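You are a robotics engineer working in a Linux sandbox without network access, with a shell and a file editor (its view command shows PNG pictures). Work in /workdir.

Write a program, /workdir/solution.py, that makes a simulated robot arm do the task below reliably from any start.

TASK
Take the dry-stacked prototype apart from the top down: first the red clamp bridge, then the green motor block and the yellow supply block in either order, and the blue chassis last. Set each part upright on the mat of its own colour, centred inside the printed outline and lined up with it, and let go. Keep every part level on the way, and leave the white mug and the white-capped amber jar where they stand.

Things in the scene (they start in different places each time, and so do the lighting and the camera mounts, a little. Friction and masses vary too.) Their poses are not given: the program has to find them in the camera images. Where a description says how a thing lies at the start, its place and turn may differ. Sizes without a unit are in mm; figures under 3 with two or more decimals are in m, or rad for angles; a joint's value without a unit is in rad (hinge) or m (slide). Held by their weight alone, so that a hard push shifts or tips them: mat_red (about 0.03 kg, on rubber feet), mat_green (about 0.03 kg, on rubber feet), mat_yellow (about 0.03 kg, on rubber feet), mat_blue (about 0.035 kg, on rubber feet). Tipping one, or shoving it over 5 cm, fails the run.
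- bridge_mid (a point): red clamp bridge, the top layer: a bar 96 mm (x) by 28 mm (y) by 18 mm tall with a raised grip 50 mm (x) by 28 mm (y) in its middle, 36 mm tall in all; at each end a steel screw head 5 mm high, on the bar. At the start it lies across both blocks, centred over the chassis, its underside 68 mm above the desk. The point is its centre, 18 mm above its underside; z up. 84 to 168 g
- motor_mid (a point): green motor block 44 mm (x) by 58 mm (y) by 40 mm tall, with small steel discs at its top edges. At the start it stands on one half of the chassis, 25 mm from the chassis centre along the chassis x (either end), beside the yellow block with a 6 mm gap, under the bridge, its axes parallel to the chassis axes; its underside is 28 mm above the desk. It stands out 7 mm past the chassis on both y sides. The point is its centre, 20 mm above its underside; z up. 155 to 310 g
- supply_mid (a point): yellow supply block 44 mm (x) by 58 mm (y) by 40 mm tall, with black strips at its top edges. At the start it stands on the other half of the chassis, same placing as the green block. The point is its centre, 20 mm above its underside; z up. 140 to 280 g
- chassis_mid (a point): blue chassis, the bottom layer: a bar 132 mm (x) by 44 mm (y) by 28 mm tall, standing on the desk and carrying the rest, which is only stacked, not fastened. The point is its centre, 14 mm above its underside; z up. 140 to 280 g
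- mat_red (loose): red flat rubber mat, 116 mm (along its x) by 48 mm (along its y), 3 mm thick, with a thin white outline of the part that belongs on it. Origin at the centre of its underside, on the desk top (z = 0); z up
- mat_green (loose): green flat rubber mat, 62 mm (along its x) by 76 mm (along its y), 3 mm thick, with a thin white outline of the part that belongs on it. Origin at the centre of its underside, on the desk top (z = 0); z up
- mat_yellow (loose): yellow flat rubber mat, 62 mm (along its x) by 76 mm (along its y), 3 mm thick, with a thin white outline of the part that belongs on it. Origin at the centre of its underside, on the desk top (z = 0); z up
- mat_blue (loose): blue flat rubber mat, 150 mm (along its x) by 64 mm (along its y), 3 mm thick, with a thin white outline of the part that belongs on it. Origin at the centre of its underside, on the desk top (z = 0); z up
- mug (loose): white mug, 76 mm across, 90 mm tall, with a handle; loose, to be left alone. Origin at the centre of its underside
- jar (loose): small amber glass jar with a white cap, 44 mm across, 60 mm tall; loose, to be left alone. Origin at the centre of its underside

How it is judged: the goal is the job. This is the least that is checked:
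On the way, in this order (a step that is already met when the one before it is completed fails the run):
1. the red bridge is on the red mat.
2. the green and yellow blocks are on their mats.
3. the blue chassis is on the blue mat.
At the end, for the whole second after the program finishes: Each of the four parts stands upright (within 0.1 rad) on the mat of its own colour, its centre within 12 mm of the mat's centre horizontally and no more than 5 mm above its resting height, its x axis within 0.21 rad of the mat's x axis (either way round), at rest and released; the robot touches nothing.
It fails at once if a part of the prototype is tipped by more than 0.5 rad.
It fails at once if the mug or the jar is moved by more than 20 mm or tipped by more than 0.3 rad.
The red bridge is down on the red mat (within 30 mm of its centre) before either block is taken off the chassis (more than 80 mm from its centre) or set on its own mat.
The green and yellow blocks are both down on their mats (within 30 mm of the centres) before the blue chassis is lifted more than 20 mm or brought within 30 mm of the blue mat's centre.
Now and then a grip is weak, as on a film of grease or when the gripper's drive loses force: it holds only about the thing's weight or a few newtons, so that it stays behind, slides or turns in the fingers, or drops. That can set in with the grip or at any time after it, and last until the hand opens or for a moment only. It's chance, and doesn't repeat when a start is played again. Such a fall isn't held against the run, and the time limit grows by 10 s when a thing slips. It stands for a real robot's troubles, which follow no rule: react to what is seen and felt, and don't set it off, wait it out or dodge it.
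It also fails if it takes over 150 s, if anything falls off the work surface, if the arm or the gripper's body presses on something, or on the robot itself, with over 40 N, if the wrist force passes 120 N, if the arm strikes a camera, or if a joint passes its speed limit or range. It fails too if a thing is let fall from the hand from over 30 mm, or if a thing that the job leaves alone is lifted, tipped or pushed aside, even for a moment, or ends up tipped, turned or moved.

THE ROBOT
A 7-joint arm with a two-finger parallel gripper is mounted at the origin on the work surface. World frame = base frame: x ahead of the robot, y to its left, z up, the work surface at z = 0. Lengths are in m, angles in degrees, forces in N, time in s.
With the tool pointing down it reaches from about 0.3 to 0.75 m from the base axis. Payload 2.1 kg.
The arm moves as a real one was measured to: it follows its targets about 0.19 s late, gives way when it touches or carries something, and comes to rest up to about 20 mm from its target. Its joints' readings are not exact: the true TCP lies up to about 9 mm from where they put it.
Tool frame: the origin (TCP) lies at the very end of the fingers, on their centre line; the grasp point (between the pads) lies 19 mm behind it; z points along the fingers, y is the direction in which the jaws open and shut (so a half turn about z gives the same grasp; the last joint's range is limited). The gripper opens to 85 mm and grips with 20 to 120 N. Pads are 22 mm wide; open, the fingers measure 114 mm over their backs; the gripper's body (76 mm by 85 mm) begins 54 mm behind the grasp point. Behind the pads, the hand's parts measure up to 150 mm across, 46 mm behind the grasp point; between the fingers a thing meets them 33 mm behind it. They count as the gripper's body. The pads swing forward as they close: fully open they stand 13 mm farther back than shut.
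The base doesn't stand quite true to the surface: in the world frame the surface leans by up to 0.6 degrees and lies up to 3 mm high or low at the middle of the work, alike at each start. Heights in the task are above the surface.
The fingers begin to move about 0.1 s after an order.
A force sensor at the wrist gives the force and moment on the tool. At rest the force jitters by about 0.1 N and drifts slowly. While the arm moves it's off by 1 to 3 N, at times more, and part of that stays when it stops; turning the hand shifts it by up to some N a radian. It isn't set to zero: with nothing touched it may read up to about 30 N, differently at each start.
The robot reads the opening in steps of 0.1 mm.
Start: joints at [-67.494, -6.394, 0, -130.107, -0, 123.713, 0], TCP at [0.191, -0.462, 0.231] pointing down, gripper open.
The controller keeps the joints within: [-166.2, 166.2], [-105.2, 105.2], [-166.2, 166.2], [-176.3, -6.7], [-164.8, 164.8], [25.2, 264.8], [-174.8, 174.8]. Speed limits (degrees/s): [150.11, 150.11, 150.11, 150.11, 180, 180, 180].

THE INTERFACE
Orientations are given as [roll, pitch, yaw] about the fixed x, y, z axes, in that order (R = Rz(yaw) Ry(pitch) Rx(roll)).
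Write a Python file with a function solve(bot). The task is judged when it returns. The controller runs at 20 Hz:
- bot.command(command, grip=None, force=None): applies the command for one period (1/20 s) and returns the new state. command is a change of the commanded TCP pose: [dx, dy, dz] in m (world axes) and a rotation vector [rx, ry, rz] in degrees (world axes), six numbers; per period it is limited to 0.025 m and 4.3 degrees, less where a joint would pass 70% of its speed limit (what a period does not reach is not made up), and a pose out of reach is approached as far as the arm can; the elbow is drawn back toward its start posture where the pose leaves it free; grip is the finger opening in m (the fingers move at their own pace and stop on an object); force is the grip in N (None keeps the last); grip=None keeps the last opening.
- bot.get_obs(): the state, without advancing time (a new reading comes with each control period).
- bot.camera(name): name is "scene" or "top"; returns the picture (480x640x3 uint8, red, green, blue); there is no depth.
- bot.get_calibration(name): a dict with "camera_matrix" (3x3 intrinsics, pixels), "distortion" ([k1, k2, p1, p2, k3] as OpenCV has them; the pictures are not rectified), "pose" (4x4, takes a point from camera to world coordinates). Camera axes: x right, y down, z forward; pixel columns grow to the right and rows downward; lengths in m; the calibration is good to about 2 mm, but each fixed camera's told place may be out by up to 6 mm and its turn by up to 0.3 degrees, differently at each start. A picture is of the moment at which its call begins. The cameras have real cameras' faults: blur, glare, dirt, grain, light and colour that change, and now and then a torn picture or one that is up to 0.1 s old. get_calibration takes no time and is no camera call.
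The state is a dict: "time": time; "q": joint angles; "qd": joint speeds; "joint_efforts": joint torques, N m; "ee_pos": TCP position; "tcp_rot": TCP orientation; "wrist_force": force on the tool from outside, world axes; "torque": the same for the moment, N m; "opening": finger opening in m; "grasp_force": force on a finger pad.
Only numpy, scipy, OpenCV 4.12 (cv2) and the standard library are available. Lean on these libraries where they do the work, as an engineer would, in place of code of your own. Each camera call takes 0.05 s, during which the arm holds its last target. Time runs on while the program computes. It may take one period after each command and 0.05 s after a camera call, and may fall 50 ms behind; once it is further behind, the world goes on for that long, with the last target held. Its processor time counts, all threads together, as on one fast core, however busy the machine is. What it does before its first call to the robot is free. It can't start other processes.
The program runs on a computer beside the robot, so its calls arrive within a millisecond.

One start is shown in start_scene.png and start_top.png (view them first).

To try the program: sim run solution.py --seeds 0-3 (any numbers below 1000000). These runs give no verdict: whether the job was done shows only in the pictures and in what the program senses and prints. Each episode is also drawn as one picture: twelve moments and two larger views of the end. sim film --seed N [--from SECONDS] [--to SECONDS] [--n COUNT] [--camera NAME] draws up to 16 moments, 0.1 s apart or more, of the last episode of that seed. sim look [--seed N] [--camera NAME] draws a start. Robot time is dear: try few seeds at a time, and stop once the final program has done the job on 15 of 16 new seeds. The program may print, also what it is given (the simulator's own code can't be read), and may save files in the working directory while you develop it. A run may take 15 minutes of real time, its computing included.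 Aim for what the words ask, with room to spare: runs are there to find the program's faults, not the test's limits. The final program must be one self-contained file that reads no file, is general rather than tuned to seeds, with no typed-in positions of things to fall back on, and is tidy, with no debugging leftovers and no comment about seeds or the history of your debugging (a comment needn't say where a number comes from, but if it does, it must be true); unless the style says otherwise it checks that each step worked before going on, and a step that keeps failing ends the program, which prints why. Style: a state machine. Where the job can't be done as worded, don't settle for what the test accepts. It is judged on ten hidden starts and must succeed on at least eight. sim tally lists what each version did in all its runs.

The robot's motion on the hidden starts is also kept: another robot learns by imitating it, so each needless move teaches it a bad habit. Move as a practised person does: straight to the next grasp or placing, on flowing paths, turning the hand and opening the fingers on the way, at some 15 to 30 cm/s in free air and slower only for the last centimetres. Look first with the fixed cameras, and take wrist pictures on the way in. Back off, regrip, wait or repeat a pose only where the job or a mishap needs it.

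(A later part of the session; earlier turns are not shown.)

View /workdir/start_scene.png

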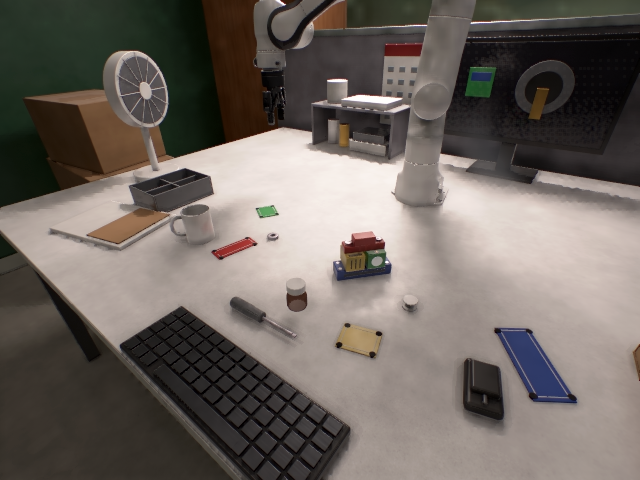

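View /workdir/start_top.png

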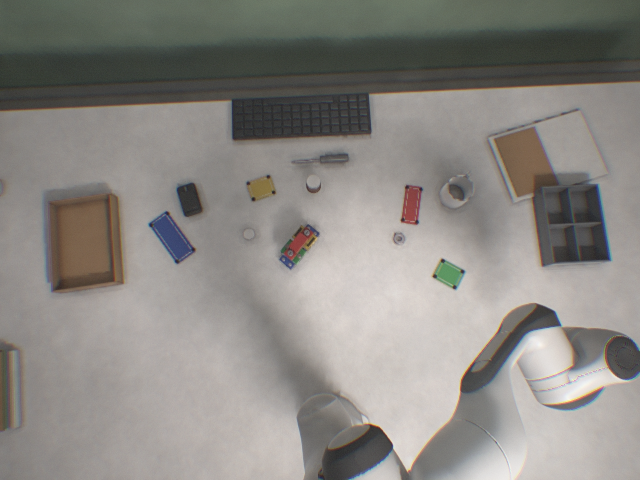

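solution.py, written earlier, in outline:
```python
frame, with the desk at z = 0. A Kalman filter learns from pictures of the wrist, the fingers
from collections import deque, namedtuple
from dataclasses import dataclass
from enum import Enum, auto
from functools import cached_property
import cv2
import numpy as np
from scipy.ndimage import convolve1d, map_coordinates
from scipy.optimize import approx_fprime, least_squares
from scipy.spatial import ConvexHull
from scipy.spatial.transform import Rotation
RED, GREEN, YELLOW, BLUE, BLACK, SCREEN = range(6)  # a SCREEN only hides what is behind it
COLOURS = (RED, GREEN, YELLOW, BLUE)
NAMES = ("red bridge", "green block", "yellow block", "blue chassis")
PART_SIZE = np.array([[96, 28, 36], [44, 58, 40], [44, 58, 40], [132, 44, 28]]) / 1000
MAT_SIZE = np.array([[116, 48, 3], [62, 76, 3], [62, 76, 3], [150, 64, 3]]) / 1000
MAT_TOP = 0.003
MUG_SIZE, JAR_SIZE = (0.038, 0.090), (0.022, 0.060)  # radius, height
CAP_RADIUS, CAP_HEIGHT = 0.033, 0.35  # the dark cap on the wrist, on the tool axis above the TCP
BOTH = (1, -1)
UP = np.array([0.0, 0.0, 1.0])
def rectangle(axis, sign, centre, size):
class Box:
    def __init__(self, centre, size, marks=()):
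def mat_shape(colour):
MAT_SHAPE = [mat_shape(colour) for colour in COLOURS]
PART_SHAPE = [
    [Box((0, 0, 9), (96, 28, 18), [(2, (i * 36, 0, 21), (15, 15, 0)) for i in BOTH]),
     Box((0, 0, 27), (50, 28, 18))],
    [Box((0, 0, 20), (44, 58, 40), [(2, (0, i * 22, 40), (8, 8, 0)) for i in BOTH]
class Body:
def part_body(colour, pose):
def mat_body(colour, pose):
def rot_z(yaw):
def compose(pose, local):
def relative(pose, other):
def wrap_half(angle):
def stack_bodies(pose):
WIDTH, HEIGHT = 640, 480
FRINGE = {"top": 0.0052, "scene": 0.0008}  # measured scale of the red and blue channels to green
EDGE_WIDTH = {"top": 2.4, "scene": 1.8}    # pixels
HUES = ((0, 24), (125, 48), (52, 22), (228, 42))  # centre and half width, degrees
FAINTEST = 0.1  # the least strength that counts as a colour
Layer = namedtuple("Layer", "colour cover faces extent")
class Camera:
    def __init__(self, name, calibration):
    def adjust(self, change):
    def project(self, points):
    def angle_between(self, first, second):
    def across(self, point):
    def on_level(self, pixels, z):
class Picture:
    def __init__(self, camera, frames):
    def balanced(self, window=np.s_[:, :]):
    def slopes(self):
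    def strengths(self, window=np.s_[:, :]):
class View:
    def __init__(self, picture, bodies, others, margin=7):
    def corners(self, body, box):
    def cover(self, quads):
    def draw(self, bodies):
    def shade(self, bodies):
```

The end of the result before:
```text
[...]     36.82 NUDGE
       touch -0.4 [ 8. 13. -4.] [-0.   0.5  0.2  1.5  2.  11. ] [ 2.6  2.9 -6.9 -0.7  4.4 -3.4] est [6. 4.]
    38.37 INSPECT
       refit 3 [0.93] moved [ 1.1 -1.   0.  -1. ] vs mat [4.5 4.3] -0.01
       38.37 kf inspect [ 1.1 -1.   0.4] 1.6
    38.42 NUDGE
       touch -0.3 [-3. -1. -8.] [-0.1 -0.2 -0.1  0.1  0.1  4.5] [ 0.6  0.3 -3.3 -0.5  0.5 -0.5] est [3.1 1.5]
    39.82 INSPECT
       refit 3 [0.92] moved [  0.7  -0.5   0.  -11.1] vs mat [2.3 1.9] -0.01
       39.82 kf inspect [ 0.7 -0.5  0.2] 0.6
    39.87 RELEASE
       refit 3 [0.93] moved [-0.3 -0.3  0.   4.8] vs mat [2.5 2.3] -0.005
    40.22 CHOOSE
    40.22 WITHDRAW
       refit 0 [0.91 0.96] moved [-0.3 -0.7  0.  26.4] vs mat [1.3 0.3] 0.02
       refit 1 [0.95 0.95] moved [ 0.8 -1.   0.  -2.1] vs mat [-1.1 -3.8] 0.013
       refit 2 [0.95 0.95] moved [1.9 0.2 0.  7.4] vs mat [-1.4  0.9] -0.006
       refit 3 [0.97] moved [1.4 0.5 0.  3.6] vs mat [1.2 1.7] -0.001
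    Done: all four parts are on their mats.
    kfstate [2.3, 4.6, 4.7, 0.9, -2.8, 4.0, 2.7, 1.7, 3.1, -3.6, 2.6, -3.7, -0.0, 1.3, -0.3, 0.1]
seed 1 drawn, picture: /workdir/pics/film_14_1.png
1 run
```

```bash
cd /workdir; python3 -c "import matplotlib" ; cat > pl.py <<'E'
import pickle,sys,numpy as np,cv2
d=pickle.load(open(f'data/r{sys.argv[1]}.pkl','rb'));L=d['log'];t0,t1=map(float,sys.argv[2:4])
t=np.array([l[0]['time'] for l in L]);x=np.array([l[0]['ee_pos'] for l in L])
def panel(y,lo,hi,name,g):
    im=np.full((200,1600,3),255,np.uint8);X=(t-t0)/(t1-t0)*1600
    for v in np.arange(np.ceil(lo/g)*g,hi,g): r=int((hi-v)/(hi-lo)*200);cv2.line(im,(0,r),(1600,r),(150,)*3 if abs(v)<1e-9 else (225,)*3)
    for s in range(int(t0),int(t1)+1): c=int((s-t0)/(t1-t0)*1600);cv2.line(im,(c,0),(c,200),(225,)*3);cv2.putText(im,str(s),(c,195),0,.4,0)
    for k,c in zip(y.T,((0,0,255),(0,160,0),(255,0,0))): cv2.polylines(im,[np.int32(np.c_[X,(hi-k)/(hi-lo)*200])],False,c,1,16)
    cv2.putText(im,f'{name} grid {g}',(5,15),0,.5,0);im[-1]=0;return im
F=np.array([l[0]['wrist_force'] for l in L])
cv2.imwrite('m.png',np.vstack([panel(np.gradient(x,t,axis=0),-.4,.4,'v',.1),panel(np.array([[l[0]['opening']*1e3,l[0]['grasp_force'],l[0]['ee_pos'][2]*1e3] for l in L]),0,160,'open/gf/z',20),panel(np.array([l[3][:3] for l in L])*1e3,-20,20,'err',5),panel(np.array([l[4][:3] for l in L])*1e3,-20,20,'trim',5),panel(np.degrees([l[3][3:] for l in L]),-3,3,'rot err',1),panel(F-F[0],-8,15,'F',2)]))
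E
python3 pl.py 1 0 22
```

View /workdir/m.png

View /workdir/pics/film_14_1.png

```text
Traceback (most recent call last):
  File "<string>", line 1, in <module>
    import matplotlib
ModuleNotFoundError: No module named 'matplotlib'
```

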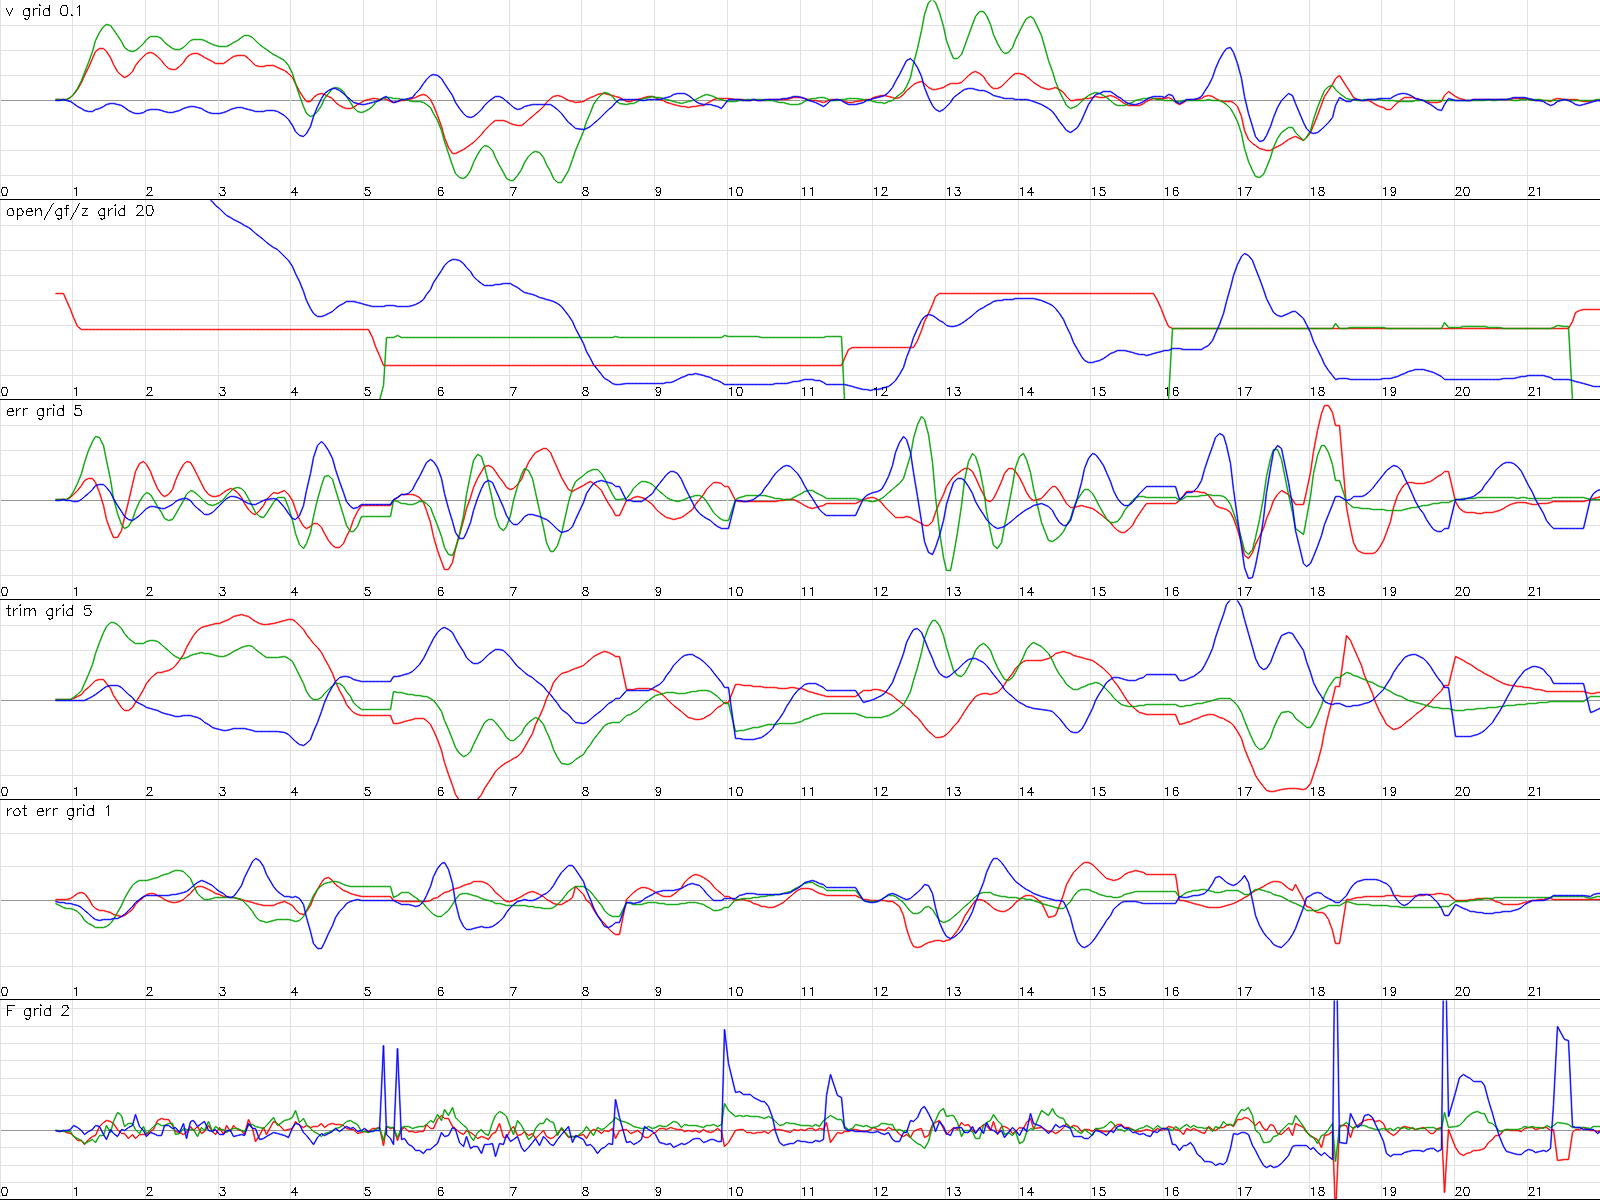

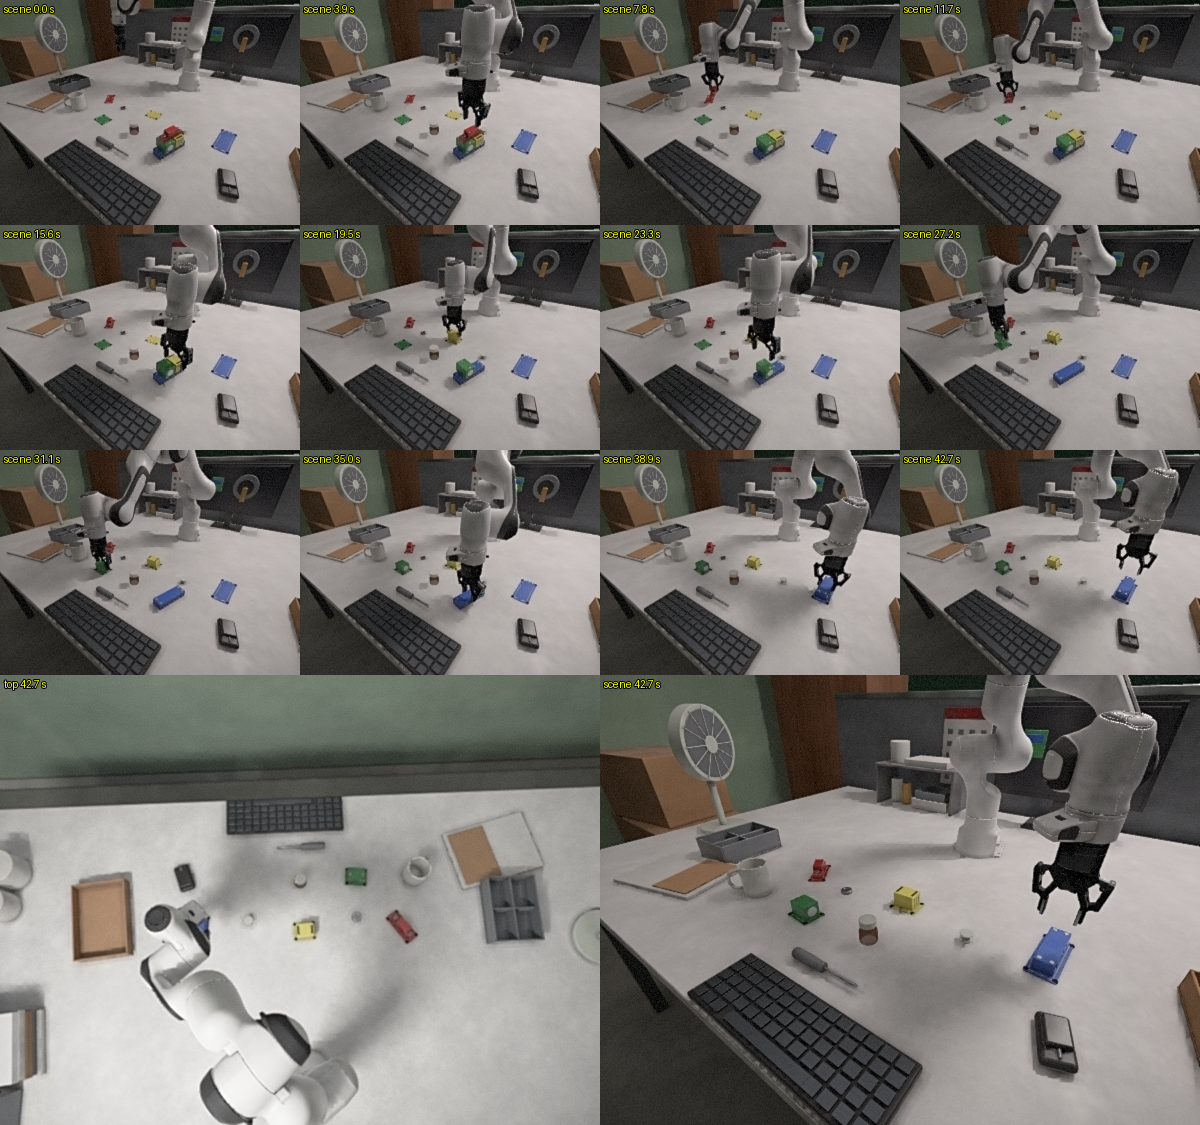

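```bash
cd /workdir; cp data/r1.pkl data/id1.pkl; cat > ident.py <<'E'
import pickle,sys,numpy as np
from solution import *
np.set_printoptions(precision=4,suppress=True,linewidth=200)
def load(f):
    d=pickle.load(open(f,'rb'))
    if 'probe' in f:
        L=d[0][:-55];P=np.array([l[0] for l in L]);dP=np.diff(P,axis=0,prepend=P[:1]);C=np.c_[dP[:,:3],0*dP[:,:2],dP[:,3]];O=[l[1] for l in L]
    else: O=[l[0] for l in d['log']];C=np.array([l[1] for l in d['log']])
    p=np.array([.19124,-.46157,.22822]);R=Rotation.from_euler('xyz',[180,.345,-67.494],degrees=True)
    T=[];TR=[]
    for c in C: p=p+c[:3];R=Rotation.from_rotvec(c[3:],degrees=True)*R;T.append(p);TR.append(R)
    return O,np.array(T),TR
def jac(o):
    og,ax=joint_frames(o['q']);return np.vstack([np.cross(ax,o['ee_pos']-og).T,ax.T])
def rows(f):
    O,T,TR=load(f);F0=O[0]['wrist_force'];out=[]
    for i in range(3,len(O)-2):
        if abs(O[i+1]['time']-O[i-3]['time']-.2)>1e-3 or max(O[k]['wrist_force'][2]-F0[2] for k in range(i-2,i+2))>2.5: continue
        o=O[i]
        if o['grasp_force']>1 and np.abs(o['qd']).max()<3: continue
        R=Rotation.from_euler('xyz',o['tcp_rot'],degrees=True)
        E=[np.r_[T[i-k]-o['ee_pos'],(TR[i-k]*R.inv()).as_rotvec()] for k in range(3)]
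        q=np.radians([O[k]['q'] for k in(i-1,i,i+1)])
        out.append((np.array(E),jac(o),(q[2]-q[0])/.1,(q[2]+q[0]-2*q[1])/.0025,o['grasp_force']>1,o))
    return out
if __name__=='__main__':
  D=sum((rows(f) for f in sys.argv[1:]),[]);print(len(D))
  E,J,V,A,H=[np.array([d[k] for d in D]) for k in range(5)];W=np.array([1,1,1,.2,.2,.2])
  for dl in(0,.5,1):
    y=E[:,0]*(1-dl)+E[:,1]*dl
    for v0 in(.003,.01,.03):
      X=np.concatenate([J*f[:,None] for f in(V,A,np.tanh(V/v0))]+[np.tile(np.eye(6),(len(J),1,1))],2)
      c=np.linalg.lstsq((X*W[:,None]).reshape(-1,X.shape[2]),(y*W).ravel(),rcond=None)[0]
      print(dl,v0,((y-X@c).std(0)*1e3).round(2))
      if v0==.01: print(c[:21].reshape(3,7),c[21:])
  Kq=np.array([40,30,50,25,35,25,10.]);Dq=np.array([4,6,5,5,3,2,1.])
  def res(p):
    y=E[:,0]*(1-p[0])+E[:,1]*p[0]
    Jt=J.transpose(0,2,1)
    K=Jt@(np.repeat(p[1:3],3)[:,None]*J)+np.diag(Kq);Dd=Jt@(np.repeat(p[3:5],3)[:,None]*J)+np.diag(p[5:12])
    M=Jt@(np.repeat(p[12:14],3)[:,None]*J)+np.diag(p[14:21])
    tau=Dd@V[...,None]+M@A[...,None]+(p[21:28]*np.tanh(V/p[28]))[...,None]+(H*p[29])[:,None,None]*Jt[:,:,2:3]
    return y-(J@np.linalg.solve(K,tau))[...,0]-p[30:36]
  p=least_squares(lambda p:(res(p)*W).ravel()*1e3,np.r_[.5,750,15,37,2,Dq,1,0,[.5]*7,[.5]*7,.01,2,[0]*6],x_scale='jac').x
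  print(res(p).std(0)*1e3);print(*np.split(p,[5,12,14,21,28,30]),sep='\n')
E
python3 ident.py data/probe.pkl data/id1.pkl
```

```text
779
0 0.003 [ 5.19  3.61  5.09  7.55 12.33  8.98]
0 0.01 [ 5.24  3.63  5.11  7.61 12.44  9.46]
[[ 0.1547  0.2209  0.1482  0.217   0.1434  0.2542  0.1699]
 [ 0.0176  0.0209  0.0155  0.0188 -0.0006  0.0152  0.012 ]
 [ 0.0026  0.0045  0.0033  0.0068  0.014   0.0105  0.0184]] [-0.0027  0.001   0.003  -0.0011  0.0019 -0.0016]
0 0.03 [ 5.32  3.65  5.14  7.85 12.7  10.35]
0.5 0.003 [ 4.72  2.92  4.55  7.18 11.39  8.55]
0.5 0.01 [ 4.77  2.94  4.57  7.24 11.5   9.06]
[[ 0.1339  0.2051  0.1288  0.1994  0.1257  0.2352  0.1462]
 [ 0.0153  0.0179  0.0126  0.0156 -0.0009  0.0122  0.0094]
 [ 0.0018  0.0042  0.0028  0.0064  0.0141  0.0105  0.0185]] [-0.0026  0.0009  0.0031 -0.0012  0.0018 -0.0017]
0.5 0.03 [ 4.84  2.97  4.59  7.48 11.78  9.98]
1 0.003 [ 4.33  2.36  4.08  6.87 10.59  8.3 ]
1 0.01 [ 4.37  2.39  4.1   6.93 10.7   8.84]
[[ 0.1131  0.1892  0.1095  0.1818  0.1081  0.2162  0.1224]
 [ 0.013   0.0148  0.0098  0.0123 -0.0012  0.0092  0.0068]
 [ 0.0011  0.0038  0.0022  0.0059  0.0141  0.0104  0.0186]] [-0.0024  0.0008  0.0031 -0.0012  0.0018 -0.0018]
1 0.03 [ 4.44  2.42  4.11  7.18 10.99  9.77]
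[2.7576 1.5971 1.9932 5.3829 7.8442 6.8622]
[  1.4367 131.9327   6.5006   8.4397   0.9067]
[5.6638 5.2361 4.6847 5.587  3.0477 2.72   0.9402]
[ 1.4896 -0.0455]
[ 0.5533  0.6282  0.1587  0.1831 -0.1455  0.0847  0.0452]
[0.1576 0.7065 0.3494 0.6045 0.5967 0.6452 0.2855]
[0.0018 0.7197]
[-0.0021  0.0008  0.0025 -0.0006  0.0023 -0.0038]
```

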